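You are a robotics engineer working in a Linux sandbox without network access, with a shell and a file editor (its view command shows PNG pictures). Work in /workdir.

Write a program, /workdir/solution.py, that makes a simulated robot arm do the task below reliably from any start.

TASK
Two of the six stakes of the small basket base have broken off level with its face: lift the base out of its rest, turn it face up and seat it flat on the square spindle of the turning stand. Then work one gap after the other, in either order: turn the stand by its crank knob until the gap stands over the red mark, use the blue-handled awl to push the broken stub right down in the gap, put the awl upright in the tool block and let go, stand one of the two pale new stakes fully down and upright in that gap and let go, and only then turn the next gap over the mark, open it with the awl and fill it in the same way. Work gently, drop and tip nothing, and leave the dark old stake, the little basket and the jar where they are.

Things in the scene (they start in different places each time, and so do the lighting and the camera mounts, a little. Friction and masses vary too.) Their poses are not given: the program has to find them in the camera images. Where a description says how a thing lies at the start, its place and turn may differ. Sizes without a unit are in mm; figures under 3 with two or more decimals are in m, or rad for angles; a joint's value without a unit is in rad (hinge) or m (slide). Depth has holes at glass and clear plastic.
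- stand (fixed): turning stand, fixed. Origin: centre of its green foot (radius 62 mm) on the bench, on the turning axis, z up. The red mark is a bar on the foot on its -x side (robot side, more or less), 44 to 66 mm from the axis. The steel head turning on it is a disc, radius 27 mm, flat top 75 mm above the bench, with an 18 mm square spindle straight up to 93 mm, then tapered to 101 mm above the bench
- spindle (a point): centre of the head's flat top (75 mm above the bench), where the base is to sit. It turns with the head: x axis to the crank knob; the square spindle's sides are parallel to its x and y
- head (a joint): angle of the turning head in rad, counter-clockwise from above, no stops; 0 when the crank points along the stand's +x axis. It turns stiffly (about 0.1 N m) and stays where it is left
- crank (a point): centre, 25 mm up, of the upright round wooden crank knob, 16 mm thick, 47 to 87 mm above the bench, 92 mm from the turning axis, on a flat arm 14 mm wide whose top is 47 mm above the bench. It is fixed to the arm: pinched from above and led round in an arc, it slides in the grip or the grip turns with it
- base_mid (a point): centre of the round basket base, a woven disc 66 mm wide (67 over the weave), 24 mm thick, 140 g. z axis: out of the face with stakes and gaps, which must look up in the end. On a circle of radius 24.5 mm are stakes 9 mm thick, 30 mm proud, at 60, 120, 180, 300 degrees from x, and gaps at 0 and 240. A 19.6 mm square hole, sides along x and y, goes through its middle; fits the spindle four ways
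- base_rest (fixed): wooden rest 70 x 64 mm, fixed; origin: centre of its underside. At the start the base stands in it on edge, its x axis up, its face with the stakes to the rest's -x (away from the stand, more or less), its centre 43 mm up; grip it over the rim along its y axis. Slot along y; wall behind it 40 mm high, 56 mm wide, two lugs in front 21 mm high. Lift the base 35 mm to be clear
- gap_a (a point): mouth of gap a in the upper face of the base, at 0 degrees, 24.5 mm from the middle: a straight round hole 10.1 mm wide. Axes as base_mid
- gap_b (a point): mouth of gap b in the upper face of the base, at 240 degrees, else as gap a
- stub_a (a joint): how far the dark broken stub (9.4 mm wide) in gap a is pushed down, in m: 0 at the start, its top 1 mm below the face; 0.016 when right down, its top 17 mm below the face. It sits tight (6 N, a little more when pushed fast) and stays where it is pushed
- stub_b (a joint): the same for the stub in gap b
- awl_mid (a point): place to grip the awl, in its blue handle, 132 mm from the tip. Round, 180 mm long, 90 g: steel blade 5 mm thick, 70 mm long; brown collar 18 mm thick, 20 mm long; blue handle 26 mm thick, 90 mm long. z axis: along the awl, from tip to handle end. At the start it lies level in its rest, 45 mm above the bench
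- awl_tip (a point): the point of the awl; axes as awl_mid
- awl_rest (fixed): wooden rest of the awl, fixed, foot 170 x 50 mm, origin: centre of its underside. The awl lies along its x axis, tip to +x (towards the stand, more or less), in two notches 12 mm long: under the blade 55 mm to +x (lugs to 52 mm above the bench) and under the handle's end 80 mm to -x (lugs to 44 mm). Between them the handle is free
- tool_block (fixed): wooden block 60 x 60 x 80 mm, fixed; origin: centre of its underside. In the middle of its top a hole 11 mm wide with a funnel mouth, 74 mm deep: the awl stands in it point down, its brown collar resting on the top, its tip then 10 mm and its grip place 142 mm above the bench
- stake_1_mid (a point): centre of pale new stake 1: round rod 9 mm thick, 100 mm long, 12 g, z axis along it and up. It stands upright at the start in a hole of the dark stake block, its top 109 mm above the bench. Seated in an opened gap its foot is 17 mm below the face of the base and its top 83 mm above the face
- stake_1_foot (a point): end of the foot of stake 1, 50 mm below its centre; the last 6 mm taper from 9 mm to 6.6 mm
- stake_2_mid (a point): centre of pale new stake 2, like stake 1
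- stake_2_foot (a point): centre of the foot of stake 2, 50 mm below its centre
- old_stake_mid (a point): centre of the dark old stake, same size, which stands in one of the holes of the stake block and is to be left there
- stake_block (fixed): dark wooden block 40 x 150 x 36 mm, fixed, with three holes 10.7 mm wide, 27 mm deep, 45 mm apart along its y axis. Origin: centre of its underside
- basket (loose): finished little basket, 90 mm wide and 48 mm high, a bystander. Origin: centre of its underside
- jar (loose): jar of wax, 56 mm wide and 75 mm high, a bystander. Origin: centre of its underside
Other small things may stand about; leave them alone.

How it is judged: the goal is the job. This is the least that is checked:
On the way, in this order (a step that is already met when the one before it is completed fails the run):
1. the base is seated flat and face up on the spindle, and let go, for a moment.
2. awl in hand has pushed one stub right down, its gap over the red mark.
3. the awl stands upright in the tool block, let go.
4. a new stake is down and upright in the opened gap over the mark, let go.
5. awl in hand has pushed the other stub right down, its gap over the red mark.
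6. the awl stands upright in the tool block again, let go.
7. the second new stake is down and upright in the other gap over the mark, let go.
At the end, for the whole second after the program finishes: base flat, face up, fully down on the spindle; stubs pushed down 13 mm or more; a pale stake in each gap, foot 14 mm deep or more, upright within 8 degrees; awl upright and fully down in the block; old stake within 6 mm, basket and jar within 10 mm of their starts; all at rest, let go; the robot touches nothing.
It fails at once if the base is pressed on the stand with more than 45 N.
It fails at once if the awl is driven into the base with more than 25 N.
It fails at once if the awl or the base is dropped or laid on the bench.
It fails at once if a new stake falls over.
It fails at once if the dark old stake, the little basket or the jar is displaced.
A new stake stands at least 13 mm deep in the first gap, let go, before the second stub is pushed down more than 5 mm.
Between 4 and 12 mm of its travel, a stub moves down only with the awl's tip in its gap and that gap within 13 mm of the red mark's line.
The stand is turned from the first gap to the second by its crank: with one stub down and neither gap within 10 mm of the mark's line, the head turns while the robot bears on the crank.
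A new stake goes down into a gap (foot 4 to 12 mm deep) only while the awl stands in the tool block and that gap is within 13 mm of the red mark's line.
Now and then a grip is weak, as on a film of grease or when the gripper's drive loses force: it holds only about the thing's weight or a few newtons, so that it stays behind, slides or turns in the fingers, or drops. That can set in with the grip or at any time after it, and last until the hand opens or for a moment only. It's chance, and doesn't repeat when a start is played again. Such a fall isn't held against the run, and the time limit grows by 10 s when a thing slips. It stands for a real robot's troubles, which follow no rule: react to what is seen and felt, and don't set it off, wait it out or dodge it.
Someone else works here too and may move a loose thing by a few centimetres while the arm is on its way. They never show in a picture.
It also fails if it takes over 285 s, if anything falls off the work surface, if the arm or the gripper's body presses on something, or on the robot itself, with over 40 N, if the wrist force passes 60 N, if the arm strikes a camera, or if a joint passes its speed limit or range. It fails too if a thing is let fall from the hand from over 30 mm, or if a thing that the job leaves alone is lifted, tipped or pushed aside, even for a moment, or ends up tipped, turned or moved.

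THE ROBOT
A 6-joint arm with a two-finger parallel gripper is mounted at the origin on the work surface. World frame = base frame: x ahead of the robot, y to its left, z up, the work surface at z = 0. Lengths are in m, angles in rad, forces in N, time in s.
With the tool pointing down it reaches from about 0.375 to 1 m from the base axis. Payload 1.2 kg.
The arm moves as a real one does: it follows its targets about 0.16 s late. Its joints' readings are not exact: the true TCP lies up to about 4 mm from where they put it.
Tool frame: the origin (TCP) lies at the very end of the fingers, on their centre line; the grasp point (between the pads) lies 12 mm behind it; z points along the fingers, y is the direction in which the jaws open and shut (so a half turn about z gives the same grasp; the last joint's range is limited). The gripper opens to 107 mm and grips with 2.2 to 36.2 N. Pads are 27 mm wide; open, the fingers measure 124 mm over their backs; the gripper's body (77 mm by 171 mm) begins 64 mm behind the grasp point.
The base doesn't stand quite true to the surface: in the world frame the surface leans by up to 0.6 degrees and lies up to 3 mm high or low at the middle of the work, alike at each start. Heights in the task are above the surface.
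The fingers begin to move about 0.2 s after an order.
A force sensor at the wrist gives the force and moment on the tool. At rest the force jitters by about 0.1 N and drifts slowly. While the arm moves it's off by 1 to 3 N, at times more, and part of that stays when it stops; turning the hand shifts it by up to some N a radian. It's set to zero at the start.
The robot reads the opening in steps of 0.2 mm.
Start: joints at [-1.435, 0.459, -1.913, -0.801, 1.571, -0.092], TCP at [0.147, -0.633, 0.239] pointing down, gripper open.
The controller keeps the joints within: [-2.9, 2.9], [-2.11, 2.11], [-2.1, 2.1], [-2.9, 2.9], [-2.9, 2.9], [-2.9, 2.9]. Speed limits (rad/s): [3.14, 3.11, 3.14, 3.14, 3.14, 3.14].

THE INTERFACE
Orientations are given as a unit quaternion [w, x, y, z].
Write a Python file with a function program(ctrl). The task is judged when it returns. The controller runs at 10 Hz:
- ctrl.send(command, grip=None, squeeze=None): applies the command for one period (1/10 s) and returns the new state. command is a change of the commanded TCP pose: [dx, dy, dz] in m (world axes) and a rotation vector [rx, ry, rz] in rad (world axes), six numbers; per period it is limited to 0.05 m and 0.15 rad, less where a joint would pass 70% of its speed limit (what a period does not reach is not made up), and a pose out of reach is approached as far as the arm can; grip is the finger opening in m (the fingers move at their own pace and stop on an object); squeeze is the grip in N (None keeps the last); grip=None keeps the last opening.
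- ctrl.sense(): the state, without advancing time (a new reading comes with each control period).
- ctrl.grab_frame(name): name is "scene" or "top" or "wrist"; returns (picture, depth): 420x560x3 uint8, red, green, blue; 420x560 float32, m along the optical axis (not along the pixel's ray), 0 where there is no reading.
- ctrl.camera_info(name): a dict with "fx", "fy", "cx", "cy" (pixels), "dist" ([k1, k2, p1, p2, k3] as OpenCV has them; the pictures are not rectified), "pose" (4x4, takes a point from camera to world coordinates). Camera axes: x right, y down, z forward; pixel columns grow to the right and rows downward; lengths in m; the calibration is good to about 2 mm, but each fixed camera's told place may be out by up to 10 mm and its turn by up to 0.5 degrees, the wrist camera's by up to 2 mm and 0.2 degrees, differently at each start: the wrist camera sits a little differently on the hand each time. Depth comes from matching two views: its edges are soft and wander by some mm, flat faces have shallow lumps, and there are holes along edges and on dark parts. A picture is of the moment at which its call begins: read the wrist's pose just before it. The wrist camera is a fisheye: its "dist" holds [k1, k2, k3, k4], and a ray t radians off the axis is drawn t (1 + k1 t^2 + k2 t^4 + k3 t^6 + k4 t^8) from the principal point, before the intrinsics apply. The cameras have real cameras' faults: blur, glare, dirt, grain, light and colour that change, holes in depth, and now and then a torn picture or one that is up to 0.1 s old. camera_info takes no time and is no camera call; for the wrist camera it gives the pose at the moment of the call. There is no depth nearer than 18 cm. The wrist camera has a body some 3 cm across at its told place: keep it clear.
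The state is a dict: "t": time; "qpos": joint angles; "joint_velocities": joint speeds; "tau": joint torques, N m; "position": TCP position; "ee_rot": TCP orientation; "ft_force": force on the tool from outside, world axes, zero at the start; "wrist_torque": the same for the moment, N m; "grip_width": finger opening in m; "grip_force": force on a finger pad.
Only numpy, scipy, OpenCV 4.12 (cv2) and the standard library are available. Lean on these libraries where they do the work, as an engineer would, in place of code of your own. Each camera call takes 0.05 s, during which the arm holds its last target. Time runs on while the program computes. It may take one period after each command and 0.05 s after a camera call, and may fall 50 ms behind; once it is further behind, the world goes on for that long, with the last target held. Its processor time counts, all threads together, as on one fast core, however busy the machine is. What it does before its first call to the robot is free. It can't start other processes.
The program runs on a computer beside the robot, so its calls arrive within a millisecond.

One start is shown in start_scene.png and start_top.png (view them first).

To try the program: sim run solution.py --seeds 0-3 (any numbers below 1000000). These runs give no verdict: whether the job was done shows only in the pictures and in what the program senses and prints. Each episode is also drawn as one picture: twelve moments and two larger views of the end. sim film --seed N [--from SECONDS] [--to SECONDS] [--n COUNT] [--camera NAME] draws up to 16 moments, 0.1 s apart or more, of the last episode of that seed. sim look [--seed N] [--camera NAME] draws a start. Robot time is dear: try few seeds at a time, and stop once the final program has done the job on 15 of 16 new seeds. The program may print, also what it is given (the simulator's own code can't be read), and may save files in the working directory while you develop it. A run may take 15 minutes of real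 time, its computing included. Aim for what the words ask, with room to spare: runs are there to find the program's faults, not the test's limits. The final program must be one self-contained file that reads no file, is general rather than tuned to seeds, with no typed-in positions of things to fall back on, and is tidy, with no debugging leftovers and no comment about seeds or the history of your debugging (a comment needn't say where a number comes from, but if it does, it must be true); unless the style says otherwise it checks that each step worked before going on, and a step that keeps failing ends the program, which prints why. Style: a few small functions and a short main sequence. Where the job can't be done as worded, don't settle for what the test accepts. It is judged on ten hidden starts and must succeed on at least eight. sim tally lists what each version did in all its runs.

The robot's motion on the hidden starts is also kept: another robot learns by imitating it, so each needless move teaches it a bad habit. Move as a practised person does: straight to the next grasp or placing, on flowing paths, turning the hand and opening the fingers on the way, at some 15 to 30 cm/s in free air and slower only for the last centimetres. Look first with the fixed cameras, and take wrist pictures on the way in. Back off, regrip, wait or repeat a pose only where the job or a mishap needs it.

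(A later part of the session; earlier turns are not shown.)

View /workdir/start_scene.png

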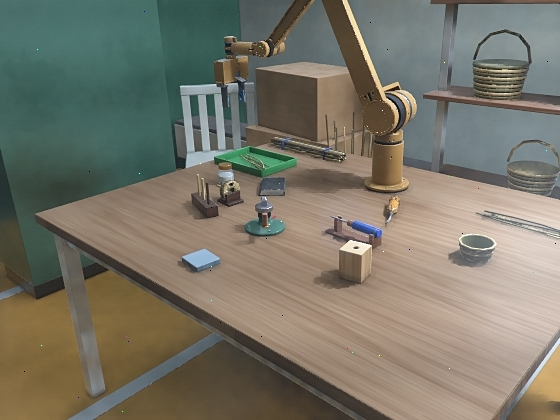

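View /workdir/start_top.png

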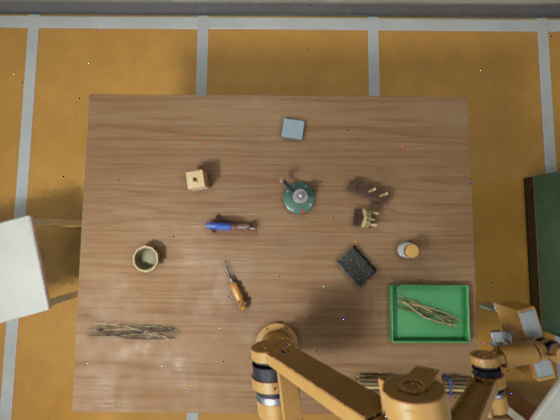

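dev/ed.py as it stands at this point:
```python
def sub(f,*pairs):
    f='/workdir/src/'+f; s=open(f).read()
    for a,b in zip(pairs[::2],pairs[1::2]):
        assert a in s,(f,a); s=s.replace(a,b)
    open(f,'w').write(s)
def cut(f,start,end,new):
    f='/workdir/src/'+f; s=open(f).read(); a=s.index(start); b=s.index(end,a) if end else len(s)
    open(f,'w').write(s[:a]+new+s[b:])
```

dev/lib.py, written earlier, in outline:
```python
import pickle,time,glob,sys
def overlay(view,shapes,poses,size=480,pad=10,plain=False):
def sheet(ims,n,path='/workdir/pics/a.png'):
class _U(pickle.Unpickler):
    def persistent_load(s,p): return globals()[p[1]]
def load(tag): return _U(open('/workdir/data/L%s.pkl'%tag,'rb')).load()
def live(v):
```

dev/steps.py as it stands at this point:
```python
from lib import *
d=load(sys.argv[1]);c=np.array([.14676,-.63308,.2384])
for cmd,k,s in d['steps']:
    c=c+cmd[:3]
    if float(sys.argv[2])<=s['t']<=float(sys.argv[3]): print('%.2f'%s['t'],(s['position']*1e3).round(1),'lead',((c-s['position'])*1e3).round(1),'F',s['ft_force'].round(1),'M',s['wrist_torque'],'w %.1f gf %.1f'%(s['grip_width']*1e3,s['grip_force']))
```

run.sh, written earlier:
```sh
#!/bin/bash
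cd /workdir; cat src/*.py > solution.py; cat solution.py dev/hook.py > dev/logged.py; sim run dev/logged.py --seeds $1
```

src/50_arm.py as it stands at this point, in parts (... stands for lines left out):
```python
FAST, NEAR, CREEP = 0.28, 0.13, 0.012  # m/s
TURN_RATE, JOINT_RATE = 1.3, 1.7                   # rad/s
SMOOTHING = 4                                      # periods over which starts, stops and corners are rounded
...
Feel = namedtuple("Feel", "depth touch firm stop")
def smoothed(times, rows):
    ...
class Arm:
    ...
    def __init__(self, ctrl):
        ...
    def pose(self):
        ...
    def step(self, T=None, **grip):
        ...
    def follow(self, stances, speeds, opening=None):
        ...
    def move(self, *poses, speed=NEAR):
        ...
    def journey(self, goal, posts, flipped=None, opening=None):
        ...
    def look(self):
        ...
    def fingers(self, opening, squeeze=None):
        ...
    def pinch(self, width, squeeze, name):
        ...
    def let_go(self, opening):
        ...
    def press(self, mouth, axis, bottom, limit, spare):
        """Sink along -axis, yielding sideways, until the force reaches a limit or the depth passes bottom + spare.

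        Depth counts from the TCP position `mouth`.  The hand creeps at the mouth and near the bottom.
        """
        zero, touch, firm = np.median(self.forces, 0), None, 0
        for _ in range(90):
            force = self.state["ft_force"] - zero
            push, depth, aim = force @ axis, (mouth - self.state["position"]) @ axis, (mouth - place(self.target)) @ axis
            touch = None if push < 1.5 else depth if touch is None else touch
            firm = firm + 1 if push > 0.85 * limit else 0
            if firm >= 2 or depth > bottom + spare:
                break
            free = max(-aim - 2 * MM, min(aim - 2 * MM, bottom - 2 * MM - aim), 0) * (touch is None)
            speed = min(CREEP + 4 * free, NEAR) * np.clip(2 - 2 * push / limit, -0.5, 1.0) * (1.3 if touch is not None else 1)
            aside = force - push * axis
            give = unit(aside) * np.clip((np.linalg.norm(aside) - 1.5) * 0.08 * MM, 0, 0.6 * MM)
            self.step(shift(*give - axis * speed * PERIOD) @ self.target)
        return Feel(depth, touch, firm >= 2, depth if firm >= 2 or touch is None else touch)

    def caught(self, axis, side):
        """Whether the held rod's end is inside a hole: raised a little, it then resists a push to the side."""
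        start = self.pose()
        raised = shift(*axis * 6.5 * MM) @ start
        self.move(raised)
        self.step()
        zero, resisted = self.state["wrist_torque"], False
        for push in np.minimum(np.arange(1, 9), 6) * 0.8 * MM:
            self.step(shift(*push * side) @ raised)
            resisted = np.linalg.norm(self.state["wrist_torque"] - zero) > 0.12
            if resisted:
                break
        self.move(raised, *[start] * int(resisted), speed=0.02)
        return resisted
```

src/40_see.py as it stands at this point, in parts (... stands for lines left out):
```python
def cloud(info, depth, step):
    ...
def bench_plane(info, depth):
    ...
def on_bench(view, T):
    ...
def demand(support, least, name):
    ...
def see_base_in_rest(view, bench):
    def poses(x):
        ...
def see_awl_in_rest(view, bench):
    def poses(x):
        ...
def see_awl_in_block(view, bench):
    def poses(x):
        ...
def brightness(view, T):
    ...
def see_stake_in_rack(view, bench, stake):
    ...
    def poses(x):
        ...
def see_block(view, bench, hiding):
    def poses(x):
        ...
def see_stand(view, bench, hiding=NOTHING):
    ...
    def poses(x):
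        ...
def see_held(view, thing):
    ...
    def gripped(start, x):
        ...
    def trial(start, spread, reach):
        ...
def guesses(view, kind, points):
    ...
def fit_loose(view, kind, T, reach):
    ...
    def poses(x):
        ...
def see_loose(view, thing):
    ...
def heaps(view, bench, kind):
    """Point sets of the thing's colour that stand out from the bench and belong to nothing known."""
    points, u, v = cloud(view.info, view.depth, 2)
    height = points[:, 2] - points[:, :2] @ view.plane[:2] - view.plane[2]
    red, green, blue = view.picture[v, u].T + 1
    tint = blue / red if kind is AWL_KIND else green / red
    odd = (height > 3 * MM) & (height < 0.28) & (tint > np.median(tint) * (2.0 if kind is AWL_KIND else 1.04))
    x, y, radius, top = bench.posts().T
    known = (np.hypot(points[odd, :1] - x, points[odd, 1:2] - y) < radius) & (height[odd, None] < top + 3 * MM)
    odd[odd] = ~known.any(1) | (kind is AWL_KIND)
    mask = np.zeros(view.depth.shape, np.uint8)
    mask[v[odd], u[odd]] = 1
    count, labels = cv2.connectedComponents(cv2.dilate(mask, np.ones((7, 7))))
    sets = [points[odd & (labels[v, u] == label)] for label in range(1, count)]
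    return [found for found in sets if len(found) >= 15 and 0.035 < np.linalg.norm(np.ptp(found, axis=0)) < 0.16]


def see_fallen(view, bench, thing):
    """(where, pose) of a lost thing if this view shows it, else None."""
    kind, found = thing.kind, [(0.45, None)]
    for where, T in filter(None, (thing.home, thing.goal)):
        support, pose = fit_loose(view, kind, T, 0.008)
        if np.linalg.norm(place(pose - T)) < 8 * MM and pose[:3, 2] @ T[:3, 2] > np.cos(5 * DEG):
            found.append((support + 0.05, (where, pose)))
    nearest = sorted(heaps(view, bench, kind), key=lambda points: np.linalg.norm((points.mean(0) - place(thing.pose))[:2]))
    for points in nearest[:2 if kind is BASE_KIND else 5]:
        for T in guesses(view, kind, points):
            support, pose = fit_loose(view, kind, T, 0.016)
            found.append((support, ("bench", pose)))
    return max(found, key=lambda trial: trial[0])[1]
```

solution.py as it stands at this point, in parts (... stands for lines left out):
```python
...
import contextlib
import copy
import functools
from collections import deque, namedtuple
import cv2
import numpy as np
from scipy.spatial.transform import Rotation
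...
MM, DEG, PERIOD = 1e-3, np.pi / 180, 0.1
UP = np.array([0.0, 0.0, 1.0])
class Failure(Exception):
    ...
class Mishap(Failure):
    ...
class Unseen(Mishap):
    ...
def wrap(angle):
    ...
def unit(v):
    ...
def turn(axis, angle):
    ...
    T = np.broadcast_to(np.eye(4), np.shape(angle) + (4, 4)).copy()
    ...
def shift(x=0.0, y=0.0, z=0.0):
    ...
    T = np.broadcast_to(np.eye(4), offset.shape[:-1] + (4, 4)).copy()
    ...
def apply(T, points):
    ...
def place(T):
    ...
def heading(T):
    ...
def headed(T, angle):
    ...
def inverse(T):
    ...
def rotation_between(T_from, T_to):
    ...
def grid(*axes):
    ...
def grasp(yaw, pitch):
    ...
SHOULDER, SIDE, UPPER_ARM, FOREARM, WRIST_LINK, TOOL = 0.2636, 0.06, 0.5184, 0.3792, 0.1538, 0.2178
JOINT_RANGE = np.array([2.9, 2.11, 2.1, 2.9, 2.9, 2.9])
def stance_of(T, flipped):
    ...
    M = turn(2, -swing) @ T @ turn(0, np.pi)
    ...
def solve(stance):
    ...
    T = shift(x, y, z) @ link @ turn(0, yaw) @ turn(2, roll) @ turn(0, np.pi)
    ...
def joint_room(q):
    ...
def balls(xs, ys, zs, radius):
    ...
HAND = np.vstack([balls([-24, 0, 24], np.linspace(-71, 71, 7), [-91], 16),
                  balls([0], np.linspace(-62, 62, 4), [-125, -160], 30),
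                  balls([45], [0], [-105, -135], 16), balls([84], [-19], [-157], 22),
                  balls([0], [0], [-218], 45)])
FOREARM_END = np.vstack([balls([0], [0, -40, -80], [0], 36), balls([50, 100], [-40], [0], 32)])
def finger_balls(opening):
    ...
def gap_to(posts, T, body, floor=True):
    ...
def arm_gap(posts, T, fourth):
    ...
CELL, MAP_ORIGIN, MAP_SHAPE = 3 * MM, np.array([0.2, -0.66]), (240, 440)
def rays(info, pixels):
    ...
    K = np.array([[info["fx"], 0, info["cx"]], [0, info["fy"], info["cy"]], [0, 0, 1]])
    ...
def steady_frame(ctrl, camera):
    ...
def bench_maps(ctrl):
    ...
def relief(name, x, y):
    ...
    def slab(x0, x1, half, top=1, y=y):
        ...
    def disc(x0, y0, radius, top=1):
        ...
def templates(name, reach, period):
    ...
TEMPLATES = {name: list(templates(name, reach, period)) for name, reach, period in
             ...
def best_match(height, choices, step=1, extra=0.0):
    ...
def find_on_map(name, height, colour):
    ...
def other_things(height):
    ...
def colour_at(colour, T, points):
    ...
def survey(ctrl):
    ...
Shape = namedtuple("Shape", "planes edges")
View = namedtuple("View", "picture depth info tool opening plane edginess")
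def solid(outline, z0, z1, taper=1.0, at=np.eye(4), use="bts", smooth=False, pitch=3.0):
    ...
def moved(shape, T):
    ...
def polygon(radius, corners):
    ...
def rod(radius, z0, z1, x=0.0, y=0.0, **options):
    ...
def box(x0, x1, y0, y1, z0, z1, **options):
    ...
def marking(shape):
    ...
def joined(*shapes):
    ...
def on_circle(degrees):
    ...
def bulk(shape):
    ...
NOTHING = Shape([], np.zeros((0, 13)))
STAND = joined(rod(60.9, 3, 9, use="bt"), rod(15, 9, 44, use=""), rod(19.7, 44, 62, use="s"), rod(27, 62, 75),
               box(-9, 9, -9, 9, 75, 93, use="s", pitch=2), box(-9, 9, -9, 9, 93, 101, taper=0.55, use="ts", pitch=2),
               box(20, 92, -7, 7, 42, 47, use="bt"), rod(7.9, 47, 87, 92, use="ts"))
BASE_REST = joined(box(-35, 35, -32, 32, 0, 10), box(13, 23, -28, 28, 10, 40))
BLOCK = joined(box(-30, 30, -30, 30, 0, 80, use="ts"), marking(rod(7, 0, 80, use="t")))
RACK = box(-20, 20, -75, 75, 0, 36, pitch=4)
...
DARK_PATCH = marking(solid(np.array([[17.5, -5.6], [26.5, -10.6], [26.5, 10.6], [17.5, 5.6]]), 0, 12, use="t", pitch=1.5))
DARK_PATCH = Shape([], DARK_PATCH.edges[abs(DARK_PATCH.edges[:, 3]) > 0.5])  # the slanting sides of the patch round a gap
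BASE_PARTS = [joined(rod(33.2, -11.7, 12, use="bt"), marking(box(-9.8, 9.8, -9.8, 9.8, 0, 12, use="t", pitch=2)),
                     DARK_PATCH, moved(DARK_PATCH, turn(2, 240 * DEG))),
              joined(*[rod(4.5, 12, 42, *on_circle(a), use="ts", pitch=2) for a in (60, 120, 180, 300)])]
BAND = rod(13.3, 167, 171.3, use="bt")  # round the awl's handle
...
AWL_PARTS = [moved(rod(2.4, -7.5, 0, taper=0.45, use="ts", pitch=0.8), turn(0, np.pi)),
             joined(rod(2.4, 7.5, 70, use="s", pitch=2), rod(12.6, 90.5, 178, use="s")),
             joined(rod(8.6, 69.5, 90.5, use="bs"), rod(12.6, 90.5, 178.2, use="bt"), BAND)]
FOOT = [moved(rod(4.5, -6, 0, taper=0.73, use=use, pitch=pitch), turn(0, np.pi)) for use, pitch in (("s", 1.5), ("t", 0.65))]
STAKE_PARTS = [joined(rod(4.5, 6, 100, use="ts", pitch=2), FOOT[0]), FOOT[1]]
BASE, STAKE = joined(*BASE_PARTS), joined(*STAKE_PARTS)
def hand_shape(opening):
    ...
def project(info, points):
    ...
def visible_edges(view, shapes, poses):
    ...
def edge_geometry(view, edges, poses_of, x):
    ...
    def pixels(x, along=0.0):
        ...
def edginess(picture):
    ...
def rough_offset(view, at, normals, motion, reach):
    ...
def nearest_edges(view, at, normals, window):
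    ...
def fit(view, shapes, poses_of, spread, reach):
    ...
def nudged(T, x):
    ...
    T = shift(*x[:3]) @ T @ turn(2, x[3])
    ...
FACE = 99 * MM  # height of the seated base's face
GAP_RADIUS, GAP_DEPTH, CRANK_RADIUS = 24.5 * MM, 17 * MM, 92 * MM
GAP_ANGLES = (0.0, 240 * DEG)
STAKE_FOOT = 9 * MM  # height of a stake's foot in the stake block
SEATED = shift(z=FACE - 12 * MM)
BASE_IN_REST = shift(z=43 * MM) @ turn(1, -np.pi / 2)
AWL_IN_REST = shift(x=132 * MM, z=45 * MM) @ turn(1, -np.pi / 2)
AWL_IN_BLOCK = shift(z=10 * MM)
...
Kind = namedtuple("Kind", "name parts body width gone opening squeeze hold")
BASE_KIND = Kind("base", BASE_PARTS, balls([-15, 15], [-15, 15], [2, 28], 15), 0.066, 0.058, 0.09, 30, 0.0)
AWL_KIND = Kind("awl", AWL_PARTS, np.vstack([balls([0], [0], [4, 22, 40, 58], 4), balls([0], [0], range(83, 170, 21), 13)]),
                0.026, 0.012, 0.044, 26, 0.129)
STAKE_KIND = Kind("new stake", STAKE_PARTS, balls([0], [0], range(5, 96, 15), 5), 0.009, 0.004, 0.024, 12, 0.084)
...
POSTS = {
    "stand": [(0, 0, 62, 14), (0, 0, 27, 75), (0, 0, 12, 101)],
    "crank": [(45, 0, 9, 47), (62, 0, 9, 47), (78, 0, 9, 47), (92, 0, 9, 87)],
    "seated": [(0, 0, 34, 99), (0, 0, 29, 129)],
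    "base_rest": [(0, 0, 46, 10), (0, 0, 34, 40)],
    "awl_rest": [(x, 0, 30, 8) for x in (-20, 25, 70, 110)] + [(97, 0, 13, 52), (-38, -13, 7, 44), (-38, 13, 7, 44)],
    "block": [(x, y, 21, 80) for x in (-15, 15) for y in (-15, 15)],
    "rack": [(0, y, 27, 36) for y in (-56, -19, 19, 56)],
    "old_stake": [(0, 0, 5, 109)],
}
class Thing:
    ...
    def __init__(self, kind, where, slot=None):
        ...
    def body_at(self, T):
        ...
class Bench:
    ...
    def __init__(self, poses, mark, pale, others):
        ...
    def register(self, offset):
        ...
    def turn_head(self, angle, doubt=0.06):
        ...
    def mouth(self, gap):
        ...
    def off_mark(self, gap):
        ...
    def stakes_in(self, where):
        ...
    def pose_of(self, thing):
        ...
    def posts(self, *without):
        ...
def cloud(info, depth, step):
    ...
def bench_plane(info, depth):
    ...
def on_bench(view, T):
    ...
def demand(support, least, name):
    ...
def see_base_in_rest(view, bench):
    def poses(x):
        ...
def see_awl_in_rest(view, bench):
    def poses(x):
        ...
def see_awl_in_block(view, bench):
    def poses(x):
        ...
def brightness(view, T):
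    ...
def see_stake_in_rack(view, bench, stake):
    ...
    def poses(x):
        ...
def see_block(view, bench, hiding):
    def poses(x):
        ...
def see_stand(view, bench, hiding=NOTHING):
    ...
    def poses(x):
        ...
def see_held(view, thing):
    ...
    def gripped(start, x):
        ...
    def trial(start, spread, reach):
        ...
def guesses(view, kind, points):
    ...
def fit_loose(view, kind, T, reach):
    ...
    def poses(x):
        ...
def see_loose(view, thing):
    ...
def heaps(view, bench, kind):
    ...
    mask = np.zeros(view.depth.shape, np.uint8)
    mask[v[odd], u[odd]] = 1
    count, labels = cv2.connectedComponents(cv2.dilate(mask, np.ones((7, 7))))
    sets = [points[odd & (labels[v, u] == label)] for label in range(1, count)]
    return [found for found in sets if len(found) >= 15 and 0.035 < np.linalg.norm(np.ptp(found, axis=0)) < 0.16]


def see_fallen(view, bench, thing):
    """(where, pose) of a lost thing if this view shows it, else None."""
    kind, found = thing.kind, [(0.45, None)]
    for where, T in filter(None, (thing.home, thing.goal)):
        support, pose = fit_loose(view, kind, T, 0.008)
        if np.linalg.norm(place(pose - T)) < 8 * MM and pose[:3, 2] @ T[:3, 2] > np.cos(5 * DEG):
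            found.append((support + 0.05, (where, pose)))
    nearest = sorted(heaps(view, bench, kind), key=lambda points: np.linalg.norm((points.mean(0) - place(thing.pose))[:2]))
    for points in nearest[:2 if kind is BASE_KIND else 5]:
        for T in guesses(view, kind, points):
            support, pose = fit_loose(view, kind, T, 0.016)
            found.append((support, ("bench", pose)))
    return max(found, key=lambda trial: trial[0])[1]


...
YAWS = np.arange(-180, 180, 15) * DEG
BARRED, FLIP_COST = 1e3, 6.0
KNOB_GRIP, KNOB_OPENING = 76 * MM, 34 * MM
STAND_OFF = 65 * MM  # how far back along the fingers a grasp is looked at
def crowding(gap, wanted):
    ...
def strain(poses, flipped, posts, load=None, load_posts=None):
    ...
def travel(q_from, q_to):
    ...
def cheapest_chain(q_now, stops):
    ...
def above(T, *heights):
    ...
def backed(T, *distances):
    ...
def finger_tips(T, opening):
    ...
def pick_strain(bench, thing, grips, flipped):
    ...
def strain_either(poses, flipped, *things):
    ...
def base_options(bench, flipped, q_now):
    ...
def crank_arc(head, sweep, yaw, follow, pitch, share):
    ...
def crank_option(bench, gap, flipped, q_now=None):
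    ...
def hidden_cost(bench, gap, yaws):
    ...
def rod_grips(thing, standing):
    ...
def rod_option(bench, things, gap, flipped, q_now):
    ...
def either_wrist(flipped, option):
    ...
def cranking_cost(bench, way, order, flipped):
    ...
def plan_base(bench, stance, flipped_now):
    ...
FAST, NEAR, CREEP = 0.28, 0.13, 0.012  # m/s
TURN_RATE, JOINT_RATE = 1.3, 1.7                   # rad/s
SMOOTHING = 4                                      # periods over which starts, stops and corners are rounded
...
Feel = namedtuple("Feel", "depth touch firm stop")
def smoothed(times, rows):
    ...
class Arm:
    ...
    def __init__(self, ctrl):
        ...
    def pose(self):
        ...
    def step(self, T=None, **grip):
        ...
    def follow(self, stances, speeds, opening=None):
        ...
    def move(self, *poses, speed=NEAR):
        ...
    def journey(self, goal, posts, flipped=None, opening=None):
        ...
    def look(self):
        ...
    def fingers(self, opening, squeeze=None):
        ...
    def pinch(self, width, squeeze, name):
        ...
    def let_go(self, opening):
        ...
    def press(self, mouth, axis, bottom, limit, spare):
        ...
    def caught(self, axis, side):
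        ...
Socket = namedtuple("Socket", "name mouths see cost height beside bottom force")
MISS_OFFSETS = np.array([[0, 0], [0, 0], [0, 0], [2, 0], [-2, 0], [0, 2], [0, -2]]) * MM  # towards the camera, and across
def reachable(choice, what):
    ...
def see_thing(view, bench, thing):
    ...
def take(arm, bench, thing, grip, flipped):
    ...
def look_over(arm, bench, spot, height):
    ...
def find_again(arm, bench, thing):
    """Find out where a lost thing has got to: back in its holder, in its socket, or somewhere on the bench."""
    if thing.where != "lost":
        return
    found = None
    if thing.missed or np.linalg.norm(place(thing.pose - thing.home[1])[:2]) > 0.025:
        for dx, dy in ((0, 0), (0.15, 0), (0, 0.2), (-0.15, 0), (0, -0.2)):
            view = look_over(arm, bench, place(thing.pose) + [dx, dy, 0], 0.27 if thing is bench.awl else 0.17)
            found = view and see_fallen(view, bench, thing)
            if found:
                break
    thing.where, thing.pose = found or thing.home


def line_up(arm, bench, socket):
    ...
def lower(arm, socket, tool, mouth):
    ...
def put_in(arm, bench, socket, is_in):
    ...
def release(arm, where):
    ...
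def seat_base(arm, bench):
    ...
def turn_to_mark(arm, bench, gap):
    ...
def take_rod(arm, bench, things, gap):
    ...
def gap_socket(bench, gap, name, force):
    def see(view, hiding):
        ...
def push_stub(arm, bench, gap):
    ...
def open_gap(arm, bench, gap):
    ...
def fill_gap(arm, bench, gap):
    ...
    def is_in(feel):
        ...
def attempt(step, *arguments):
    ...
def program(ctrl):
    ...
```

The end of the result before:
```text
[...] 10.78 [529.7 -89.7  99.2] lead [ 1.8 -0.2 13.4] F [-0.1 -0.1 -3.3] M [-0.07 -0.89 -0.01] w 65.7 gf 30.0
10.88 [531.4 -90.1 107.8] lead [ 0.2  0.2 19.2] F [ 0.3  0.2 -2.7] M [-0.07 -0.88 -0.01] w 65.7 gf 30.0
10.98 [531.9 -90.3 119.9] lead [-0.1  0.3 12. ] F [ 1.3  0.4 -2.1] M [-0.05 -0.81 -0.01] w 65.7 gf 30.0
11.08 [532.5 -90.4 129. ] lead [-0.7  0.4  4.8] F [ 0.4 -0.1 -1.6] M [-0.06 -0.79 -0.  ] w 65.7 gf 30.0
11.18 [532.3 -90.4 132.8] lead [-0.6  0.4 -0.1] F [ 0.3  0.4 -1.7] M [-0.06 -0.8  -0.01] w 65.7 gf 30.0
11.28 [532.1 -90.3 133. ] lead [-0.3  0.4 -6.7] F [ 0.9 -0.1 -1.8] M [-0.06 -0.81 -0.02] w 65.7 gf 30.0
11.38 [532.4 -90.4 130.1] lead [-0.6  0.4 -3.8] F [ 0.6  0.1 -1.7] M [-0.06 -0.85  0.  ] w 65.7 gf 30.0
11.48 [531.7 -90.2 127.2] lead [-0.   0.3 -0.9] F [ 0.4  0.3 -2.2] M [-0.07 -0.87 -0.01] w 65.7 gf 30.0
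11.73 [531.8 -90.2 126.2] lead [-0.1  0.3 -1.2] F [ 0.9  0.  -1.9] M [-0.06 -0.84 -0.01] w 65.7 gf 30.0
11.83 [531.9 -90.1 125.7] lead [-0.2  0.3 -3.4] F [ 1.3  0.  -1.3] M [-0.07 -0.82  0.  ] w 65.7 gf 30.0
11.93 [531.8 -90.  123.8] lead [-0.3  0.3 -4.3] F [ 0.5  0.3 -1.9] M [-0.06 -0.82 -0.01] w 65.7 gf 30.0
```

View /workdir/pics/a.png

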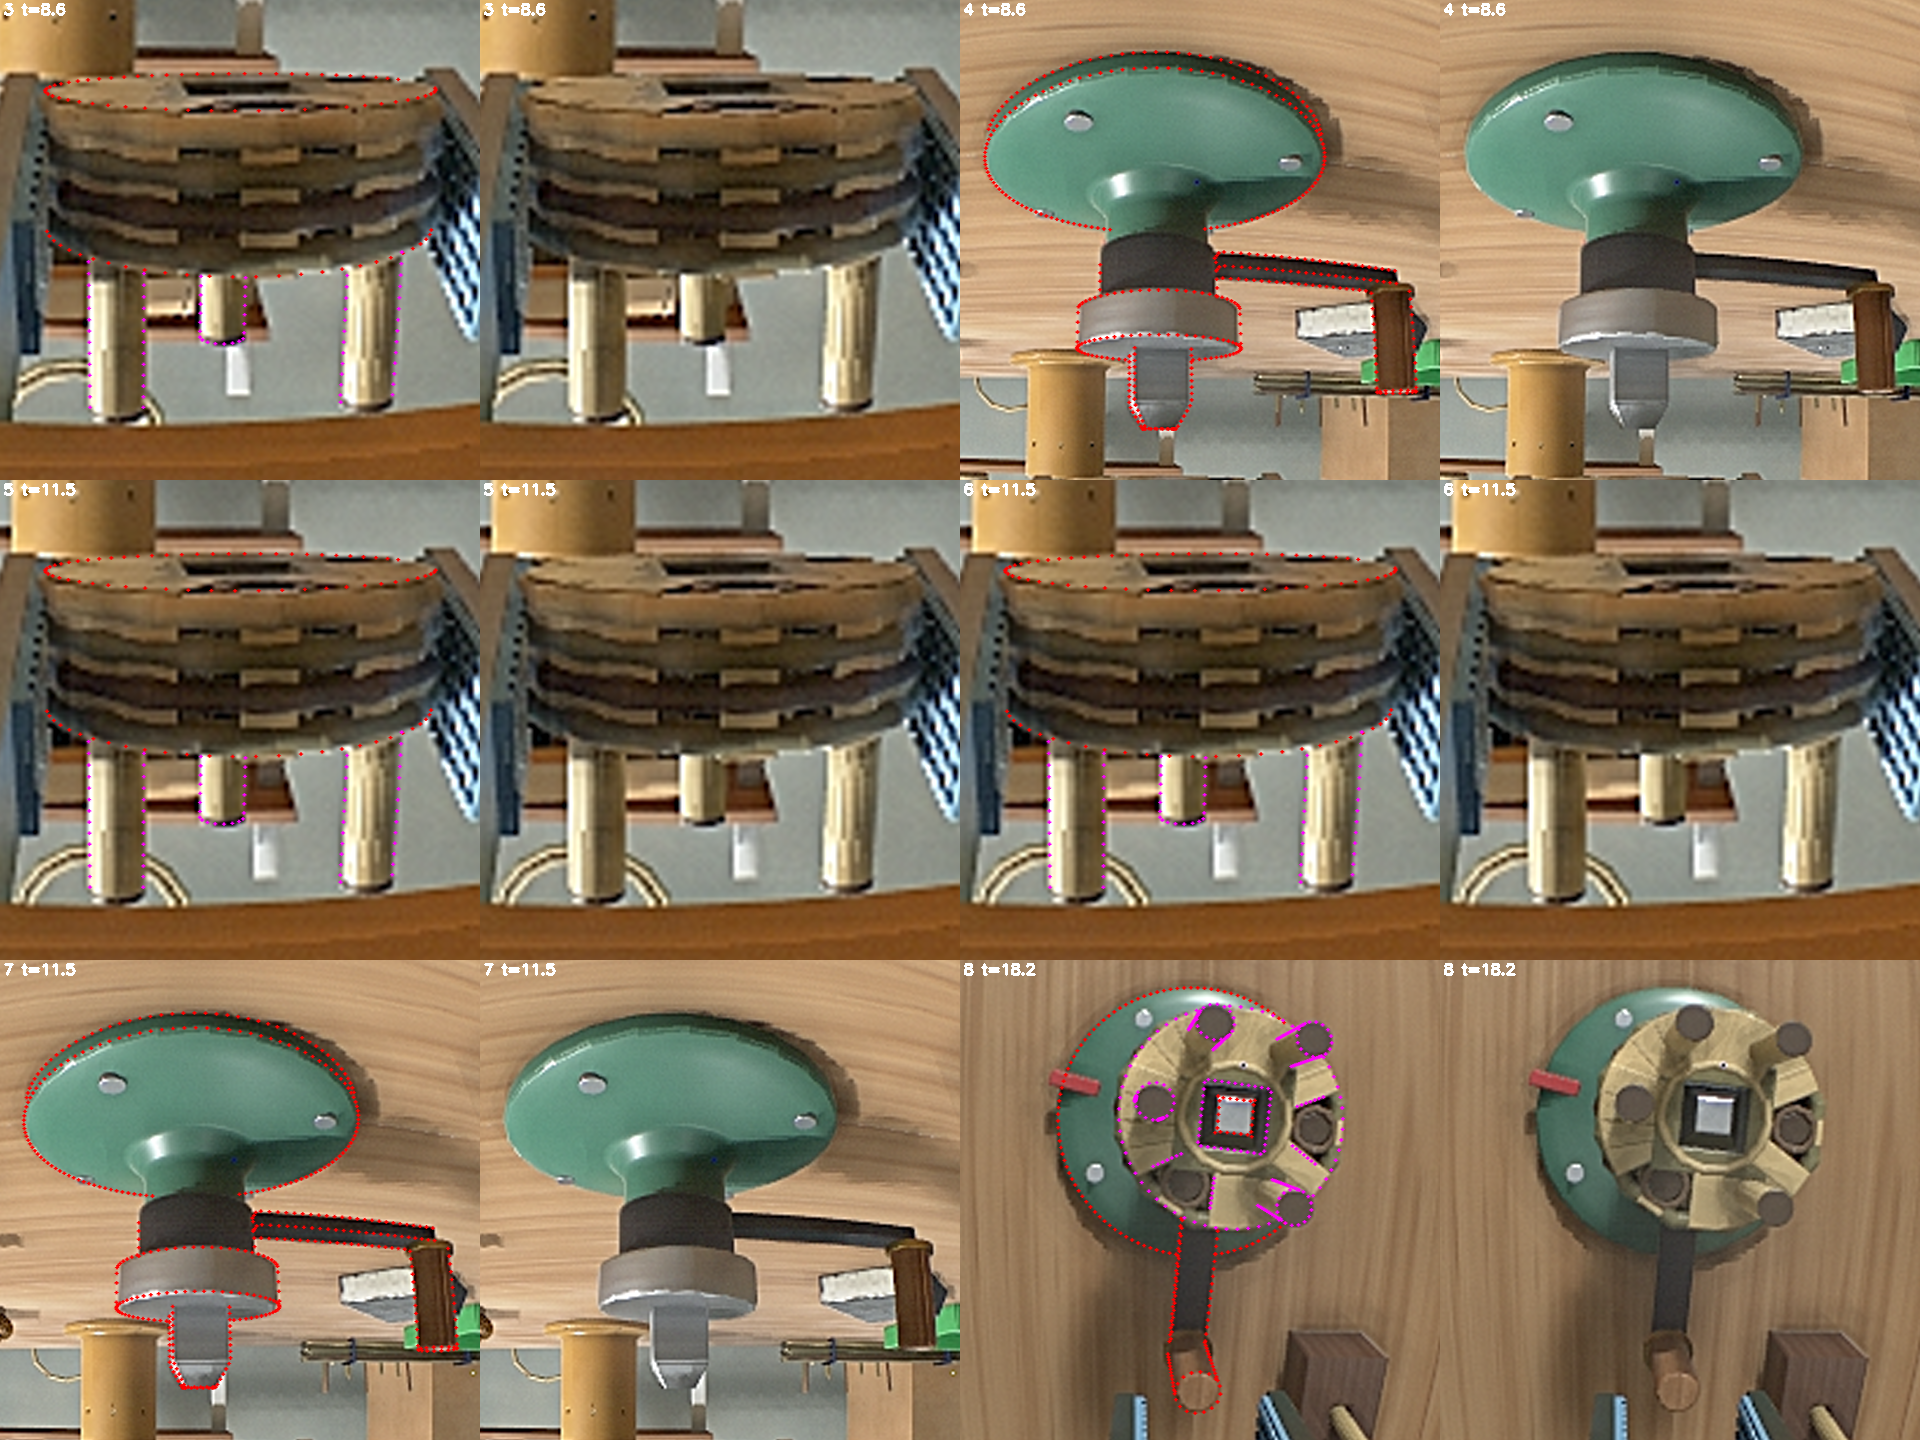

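```bash
cd /workdir/dev; export OMP_NUM_THREADS=1; python - <<'E'
from ed import *
cut('50_arm.py','        zero, touch, firm = np.median','    def caught(','''        zero, touch, pressed, firm = np.median(self.forces, 0), None, 0, False
        for _ in range(90):
            force = self.state["ft_force"] - zero
            push, depth, aim = force @ axis, (mouth - self.state["position"]) @ axis, (mouth - place(self.target)) @ axis
            aside = force - push * axis
            touch = None if push < 1.5 else depth if touch is None else touch
            pressed = pressed + 1 if push > 0.85 * limit else 0
            on_slope = np.linalg.norm(aside) > 0.22 * push and depth < bottom - 4 * MM
            firm = pressed >= (12 if on_slope else 2)
            if firm or depth > bottom + spare:
                break
            free = max(-aim - 2 * MM, min(aim - 2 * MM, bottom - 2 * MM - aim), 0) * (touch is None)
            speed = min(CREEP + 4 * free, NEAR) * np.clip(2 - 2 * push / limit, -0.5, 1.0) * (1.3 if touch is not None else 1)
            give = unit(aside) * np.clip((np.linalg.norm(aside) - 1.2) * 0.11 * MM, 0, 0.8 * MM)
            self.step(shift(*give - axis * speed * PERIOD) @ self.target)
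        return Feel(depth, touch, firm, depth if firm or touch is None else touch)

''')
from lib import *
d=load('405936')
name,t,a,v=[c for c in d['calls'] if c[0]=='see_fallen'][0]
bench,th=rekind(a); r=see_fallen(live(v),bench,th); print(r); th.where,th.pose=r
print(bench.head[:3,3],d['steps'][-1][2]['qpos'])
pitch,hold,spins,_=rod_grips(th,False); pitch=pitch[:,None];hold=hold[:,None]
grips=shift(z=hold) @ grasp(spins + np.pi * (pitch > 0), pitch)
for fl in (0,1):
    c,q=pick_strain(bench,th,grips,fl); print(c.min(1).round(0).reshape(-1,3).T)
cv2.imwrite('../pics/a.png',v.picture[...,::-1])
E
python steps.py 405936 11.5 16 | cut -c1-130
```

View /workdir/pics/a.png

```text
('bench', array([[ 0.01, -0.64,  0.77,  0.34],
       [-0.01, -0.77, -0.64,  0.5 ],
       [ 1.  , -0.  , -0.01,  0.03],
       [ 0.  ,  0.  ,  0.  ,  1.  ]]))
[ 0.54  0.07 -0.  ] [-0.2   0.93 -1.18  2.6  -1.57 -0.2 ]
[[1000. 1000. 1000. 1000. 1000. 1000. 1000. 1000. 1000. 1001. 1002. 1008. 1002. 1000. 1000. 1000. 1000. 1000.]
 [1000. 1000. 1000. 1000. 1000.    8.   13. 1000. 1000. 1000. 1005. 1008. 1000. 1000. 1000.   13.    8. 1000.]
 [1000. 1000. 1000. 1000. 1000. 1000. 1000. 1000. 1000. 1000. 1002. 1002. 1000. 1000. 1000. 1000. 1000. 1000.]]
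[[1001. 1000. 1000. 1000. 1000. 1000. 1000. 1000. 1000. 1000. 1000. 1000. 1000. 1000. 1000. 1000. 1000. 1000.]
 [1000. 1000.   13.    8.    6. 1000. 1000. 1001. 1002. 1000. 1000. 1000. 1000. 1002. 1001. 1000. 1000.    6.]
 [1000. 1000. 1000. 1000. 1000. 1000. 1000. 1001. 1002. 1000. 1000. 1000. 1000. 1002. 1001. 1000. 1000. 1000.]]
11.57 [538.7  80.7 101.8] lead [ 0.   0.2 -2. ] F [ 0.2  0.4 -1.4] M [-0.79  0.15 -0.01] w 65.7 gf 30.0
11.68 [538.8  80.7 100.6] lead [-0.   0.2 -2.1] F [-0.2  0.2 -1.2] M [-0.79  0.15  0.01] w 65.7 gf 30.0
11.78 [538.8  80.8  99.2] lead [-0.1  0.1 -2.7] F [ 0.5  0.5 -1.1] M [-0.81  0.14 -0.  ] w 65.7 gf 30.0
11.88 [538.8  80.8  97.5] lead [-0.1  0.2 -3.7] F [-0.1  0.  -1. ] M [-0.79  0.15  0.  ] w 65.7 gf 30.0
11.97 [538.8  80.6  95.7] lead [-0.1  0.4 -5.7] F [-1.6 -8.7  4.9] M [-0.85  0.2   0.04] w 65.7 gf 30.0
12.07 [539.   80.2  94.4] lead [-0.5  0.2 -5.4] F [ -3.7 -11.1  14.2] M [0.1  0.23 0.27] w 65.7 gf 30.0
12.18 [539.1  80.1  94.1] lead [-0.7 -0.3 -4.3] F [-0.8 -2.1 14.3] M [0.23 0.08 0.05] w 65.7 gf 30.0
12.28 [538.8  79.6  90. ] lead [-0.4  0.3  2.8] F [ 0.2 -1.5 -1.8] M [-0.92  0.16  0.  ] w 65.7 gf 30.0
12.38 [538.5  79.7  90.8] lead [0.1 0.3 8.1] F [-0.2 -1.  -1.8] M [-1.03  0.19  0.  ] w 65.7 gf 30.0
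12.47 [538.3  79.8  95.1] lead [ 0.5  0.5 12.8] F [-0.8 -0.2 -2.8] M [-0.96  0.18  0.01] w 65.7 gf 30.0
12.57 [538.5  80.2 103.7] lead [ 0.4  0.2 18.9] F [-0.6 -0.  -2.1] M [-0.84  0.14  0.  ] w 65.7 gf 30.0
12.68 [538.9  80.5 115.7] lead [ 0.1  0.2 12. ] F [ 0.8 -0.3 -2. ] M [-0.78  0.13 -0.  ] w 65.7 gf 30.0
12.78 [539.4  80.5 125. ] lead [-0.4  0.3  4.8] F [ 0.7  0.4 -1.3] M [-0.75  0.13 -0.01] w 65.7 gf 30.0
12.88 [539.3  80.6 128.9] lead [-0.5  0.2 -0.1] F [ 0.3 -0.  -1.2] M [-0.76  0.12 -0.01] w 65.7 gf 30.0
12.97 [539.1  80.7 129.1] lead [-0.3  0.2 -6.8] F [ 0.2  0.4 -0.9] M [-0.77  0.14 -0.01] w 65.7 gf 30.0
13.07 [538.8  80.8 125.9] lead [ 0.   0.1 -3.7] F [ 0.5  0.8 -1.9] M [-0.81  0.14 -0.01] w 65.7 gf 30.0
13.18 [538.4  80.9 122.9] lead [ 0.4 -0.  -0.7] F [-0.2  0.6 -1.5] M [-0.81  0.15  0.01] w 65.7 gf 30.0
13.49 [538.7  80.8 122.2] lead [ 0.2 -0.1 -1.3] F [ 0.2  0.3 -1.4] M [-0.8   0.14  0.  ] w 65.7 gf 30.0
13.59 [538.9  80.8 121.7] lead [ 0.  -0.1 -3.6] F [ 0.1 -0.1 -1.2] M [-0.78  0.15 -0.  ] w 65.7 gf 30.0
13.69 [538.9  80.7 119.7] lead [-0.  -0.1 -4.4] F [-0.1  0.4 -1.3] M [-0.81  0.15 -0.01] w 65.7 gf 30.0
13.79 [538.9  80.8 116.8] lead [ 0.1 -0.3 -4.3] F [-0.2  0.  -1.7] M [-0.79  0.15  0.  ] w 65.7 gf 30.0
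13.89 [538.8  80.8 113.9] lead [ 0.1 -0.3 -2.9] F [ 0.4  0.7 -1.8] M [-0.8   0.15 -0.  ] w 65.7 gf 30.0
13.99 [538.8  80.7 111.7] lead [ 0.  -0.1 -4.7] F [-0.3  0.5 -1.2] M [-0.79  0.15 -0.  ] w 65.7 gf 30.0
14.09 [538.9  80.6 108.9] lead [-0.1  0.  -4.3] F [-0.   0.1 -1.2] M [-0.81  0.15  0.  ] w 65.7 gf 30.0
14.19 [538.8  80.5 106. ] lead [-0.   0.1 -2.9] F [-0.2 -0.1 -1.6] M [-0.8   0.16  0.01] w 65.7 gf 30.0
14.29 [538.8  80.5 104. ] lead [ 0.   0.1 -2. ] F [-0.3  0.4 -1.4] M [-0.8   0.15 -0.01] w 65.7 gf 30.0
14.39 [538.8  80.5 102.7] lead [-0.   0.1 -1.9] F [-0.3  0.3 -1.3] M [-0.8   0.15 -0.01] w 65.7 gf 30.0
14.49 [538.8  80.5 101.5] lead [-0.1  0.1 -2. ] F [-0.   0.2 -1.5] M [-0.8   0.15  0.01] w 65.7 gf 30.0
14.59 [538.8  80.5 100.3] lead [-0.1  0.2 -2.1] F [ 0.3  0.2 -1.7] M [-0.8   0.15 -0.01] w 65.7 gf 30.0
14.69 [538.8  80.5  99. ] lead [-0.1  0.2 -2.7] F [-0.1  0.6 -1.6] M [-0.81  0.15 -0.  ] w 65.7 gf 30.0
14.79 [538.8  80.5  97.3] lead [-0.1  0.2 -3.7] F [-0.6  0.5 -2. ] M [-0.79  0.15 -0.01] w 65.7 gf 30.0
14.89 [538.8  80.3  95.3] lead [-0.2  0.5 -5.5] F [-0.8 -5.8  3.1] M [-0.83  0.18  0.03] w 65.7 gf 30.0
14.99 [539.   80.1  94.4] lead [-0.5  0.3 -6.1] F [-4.  -8.8 14.9] M [0.5  0.21 0.35] w 65.7 gf 30.0
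15.09 [538.8  79.6  89.7] lead [-0.5  0.2 -0.7] F [ 0.8 -0.7 -1. ] M [-0.89  0.17 -0.01] w 65.7 gf 30.0
15.19 [538.4  79.7  88.3] lead [-0.2  0.2 -4.9] F [-0.2 -1.  -1.2] M [-0.91  0.17  0.01] w 65.7 gf 30.0
15.29 [538.4  79.7  85.8] lead [-0.3  0.2 -5.7] F [-0.4  0.  -1.7] M [-0.86  0.16  0.  ] w 65.7 gf 30.0
15.39 [538.2  79.8  82. ] lead [-0.1  0.2 -3.9] F [ 0.1 -0.2 -1.3] M [-0.86  0.15 -0.  ] w 65.7 gf 30.0
15.49 [538.   79.8  79.1] lead [ 0.1  0.1 -2.3] F [-0.1 -0.1 -1.6] M [-0.84  0.16  0.  ] w 65.7 gf 30.0
15.59 [538.   79.8  77.5] lead [ 0.   0.2 -1.9] F [-0.1 -0.2 -1.4] M [-0.82  0.16  0.01] w 65.7 gf 30.0
15.69 [538.1  79.9  77. ] lead [-0.1  0.1 -2.6] F [-1.7 -3.   4.7] M [-0.31  0.23  0.14] w 65.7 gf 30.0
15.79 [538.1  80.   76.9] lead [-0.2 -0.1 -3.7] F [-2.5 -5.8  9.7] M [0.02 0.34 0.29] w 65.7 gf 30.0
15.89 [538.2  80.   76.9] lead [-0.4 -0.5 -3.3] F [-2.9 -5.7 12.7] M [0.46 0.28 0.33] w 65.7 gf 30.0
15.99 [538.2  80.   76.9] lead [-0.  0. -0.] F [-2.1 -4.1 11.6] M [0.46 0.21 0.23] w 65.7 gf 30.0
```

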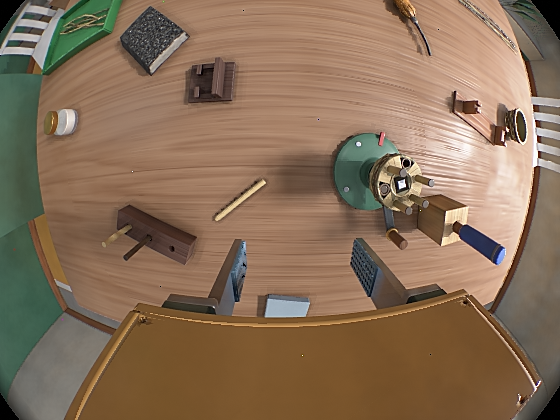

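```bash
cd /workdir/dev; export OMP_NUM_THREADS=1; python - <<'E'
from ed import *
sub('50_arm.py','min(aim - 2 * MM, bottom - 2 * MM - aim)','min(aim - min(bottom / 4, 7 * MM), bottom - 2 * MM - aim)')
from lib import *
d=load('405936')
name,t,a,v=[c for c in d['calls'] if c[0]=='see_fallen'][0]
bench,th=rekind(a); v=live(v); print(place(th.pose))
for p in heaps(v,bench,th.kind):
    print(len(p),p.mean(0)*1e3,np.ptp(p,axis=0)*1e3)
    for T in guesses(v,th.kind,p):
        s,P=fit_loose(v,th.kind,T,.016); print('   ',round(s,2),place(P)*1e3,P[:3,2])
points,u,w=cloud(v.info,v.depth,1); h=points[:,2]-points[:,:2]@v.plane[:2]-v.plane[2]
im=np.zeros(v.depth.shape,np.uint8); im[w,u]=np.clip(h*1e4+60,0,255)
t=v.picture[...,1]/(v.picture[...,0]+1); t=np.clip((t/np.median(t)-1)*500+100,0,255).astype(np.uint8)
cv2.imwrite('../pics/a.png',cv2.resize(np.hstack([im,t]),None,fx=1.6,fy=1.6))
E
```

View /workdir/pics/a.png

```text
[ 0.57 -0.08  0.11]
19 [393.69 459.68  30.19] [89.29 72.14 31.93]
    0.86 [337.2  500.68  29.44] [ 0.77 -0.64 -0.01]
    0.6 [424.9  429.01  30.78] [-0.57  0.82 -0.04]
79 [ 586.13 -133.94   -0.42] [63.59 78.62  6.21]
    0.74 [555.53 -95.11  -1.71] [ 0.61 -0.79 -0.03]
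    0.81 [ 616.76 -174.17   -3.82] [-0.61  0.79  0.02]
77 [776.34 -69.6    3.42] [19.37 72.33 13.77]
    0.64 [778.72 -19.37  -1.02] [-0.18 -0.98  0.04]
    0.62 [ 766.92 -112.54    3.41] [-0.02  1.   -0.05]
```

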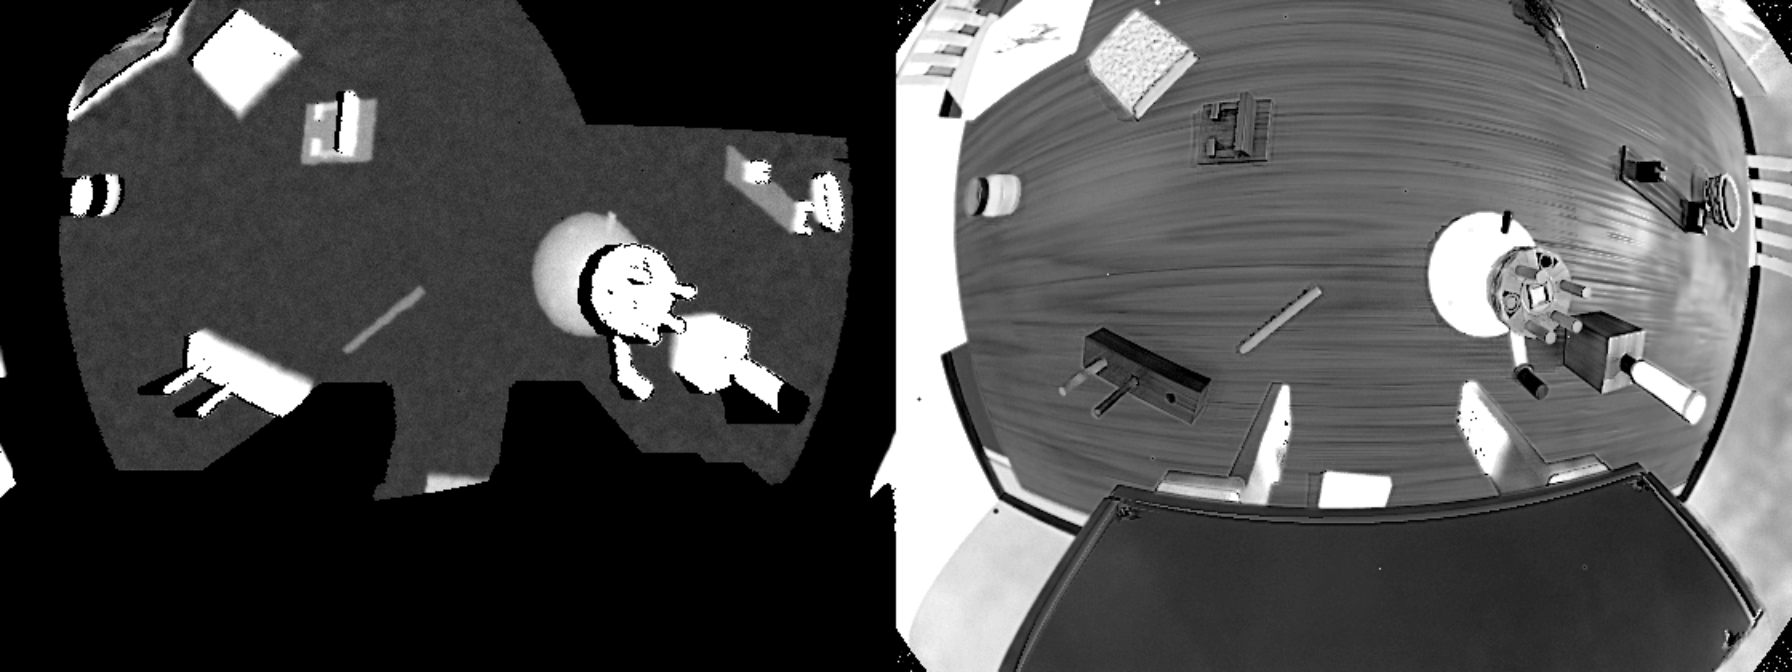

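```bash
cd /workdir/dev; export OMP_NUM_THREADS=1; python - <<'E'
from ed import *
sub('40_see.py','''    odd = (height > 3 * MM) & (height < 0.28) & (tint''','''    near = np.linalg.norm((points - place(view.info["pose"]))[:, :2], axis=1) < 0.3
    odd = near & (height > 3 * MM) & (height < 0.28) & (tint''',
'''            found.append((support, ("bench", pose)))''','''            body = thing.body_at(pose)
            explained = (np.linalg.norm(points[:, None] - body[:, :3], axis=-1) - body[:, 3]).min(1) < 8 * MM
            found.append((support * min(explained.mean() / 0.8, 1), ("bench", pose)))''')
from lib import *
for tag in ('405936','983200'):
  d=load(tag)
  for name,t,a,v in [c for c in d['calls'] if c[0]=='see_fallen']:
    bench,th=rekind(a); v=live(v); print(see_fallen(v,bench,th))
    for p in heaps(v,bench,th.kind):
      for T in guesses(v,th.kind,p):
        s,P=fit_loose(v,th.kind,T,.016); body=th.body_at(P); print('   ',round(s,2),place(P)*1e3,((np.linalg.norm(p[:, None] - body[:, :3], axis=-1) - body[:, 3]).min(1) < 8 * MM).mean())
E
cd ..; echo '{"405936":[[4,13,17,"grip",0.02]],"173386":[[1,13,17,"grip",0.08]],"983200":[[4,24,27,"grip",0.02]]}' > dev/inject.json; dev/run.sh 9-11
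```

```text
('bench', array([[ 0.01,  0.79, -0.61,  0.62],
       [-0.01,  0.61,  0.79, -0.17],
       [ 1.  ,  0.  ,  0.02, -0.  ],
       [ 0.  ,  0.  ,  0.  ,  1.  ]]))
    0.74 [555.53 -95.11  -1.71] 1.0
    0.81 [ 616.76 -174.17   -3.82] 1.0
    0.64 [778.72 -19.37  -1.02] 0.7532467532467533
    0.62 [ 766.92 -112.54    3.41] 0.5974025974025974
('bench', array([[ 0.01,  0.98, -0.2 ,  0.61],
       [-0.03,  0.2 ,  0.98,  0.17],
       [ 1.  , -0.  ,  0.03,  0.01],
       [ 0.  ,  0.  ,  0.  ,  1.  ]]))
    0.47 [610.25 168.69   9.53] 1.0
    0.38 [558.42 425.12  13.31] 1.0
seed 9: ran (74.54 s, 2.04 s of it while the program computed)
  peaks (forces smoothed over 0.04 s; joint_speed as a share of its limit): {'wrist_N': 14.23, 'joint_speed': 0.51}
  printed:
    40.1 fill_gap: the new stake slipped out of the fingers
    73.2 Both gaps are filled.
    [base_in_rest x2] [held x4] base:25.1/25.0(3,12N) [held x10] awl:17.4/0.6(1,13N) [held x10] awl:68.4/68.4(3,10N) [held x19] [fallen x10] [held x10] awl:18.5/1.1(1,15N) [held x28] awl:69.7/69.7(3,11N) [held x3] stake:16.9/16.8(1,8N)
    LOG 983200 weak 11 39.3:0.0N/17.4 39.8:0.0N/19.9 39.9:0.0N/19.9 40.0:0.0N/7.1 40.1:0.0N/0.9 40.2:0.0N/0.5 40.3:0.0N/0.5 40.4:0.0N/0.5
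seed 10: ran (50.25 s, 1.6 s of it while the program computed)
  peaks (forces smoothed over 0.04 s; joint_speed as a share of its limit): {'wrist_N': 16.96, 'joint_speed': 0.45}
  printed:
    49.0 Stopped: the awl does not go in
    [base_in_rest x2] [held x4] base:26.1/26.0(2,15N) [held x10] awl:22.1/21.5(3,18N) [held x10] awl:-1.0/-1.5(1,10N) [held x10] awl:-0.5/-0.7(2,9N) [held x10] awl:0.5/0.4(1,10N) [held x10] awl:0.1/-0.3(1,11N) [held x10] awl:0.0/-0.3(1,11N) [held x10] awl:-0.3/-0.5(2,11N) [held x10] awl:-0.1/-0.3(2,12N)
    LOG 405936 weak 2 23.1:7.1N/25.9 23.2:5.7N/25.9
seed 11: ran (87.23 s, 3.98 s of it while the program computed)
  peaks (forces smoothed over 0.04 s; joint_speed as a share of its limit): {'wrist_N': 15.18, 'joint_speed': 0.47}
  printed:
    6.8 seat_base: the base slipped out of the fingers
    85.9 Both gaps are filled.
    [base_in_rest x2] [fallen x170] -:5.7/5.6(4,14N) [held x4] base:25.0/24.9(3,13N) [held x10] awl:17.2/-0.1(1,15N) [held x10] awl:68.7/68.7(3,10N) [held x3] stake:17.2/17.1(1,13N) [held x10] awl:17.6/-0.0(2,16N) [held x10] awl:69.5/69.5(2,11N) [held x3] stake:17.5/17.3(1,8N)
    LOG 173386 weak 14 6.3:0.0N/76.5 6.4:0.0N/79.5 6.5:0.0N/79.9 6.6:0.0N/79.9 6.7:0.0N/67.1 6.8:0.0N/46.9 6.9:0.0N/26.1 7.0:0.0N/6.2
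seed 9 drawn, picture: /workdir/pics/film_73_9.png
seed 10 drawn, picture: /workdir/pics/film_73_10.png
seed 11 drawn, picture: /workdir/pics/film_73_11.png
3 run
```

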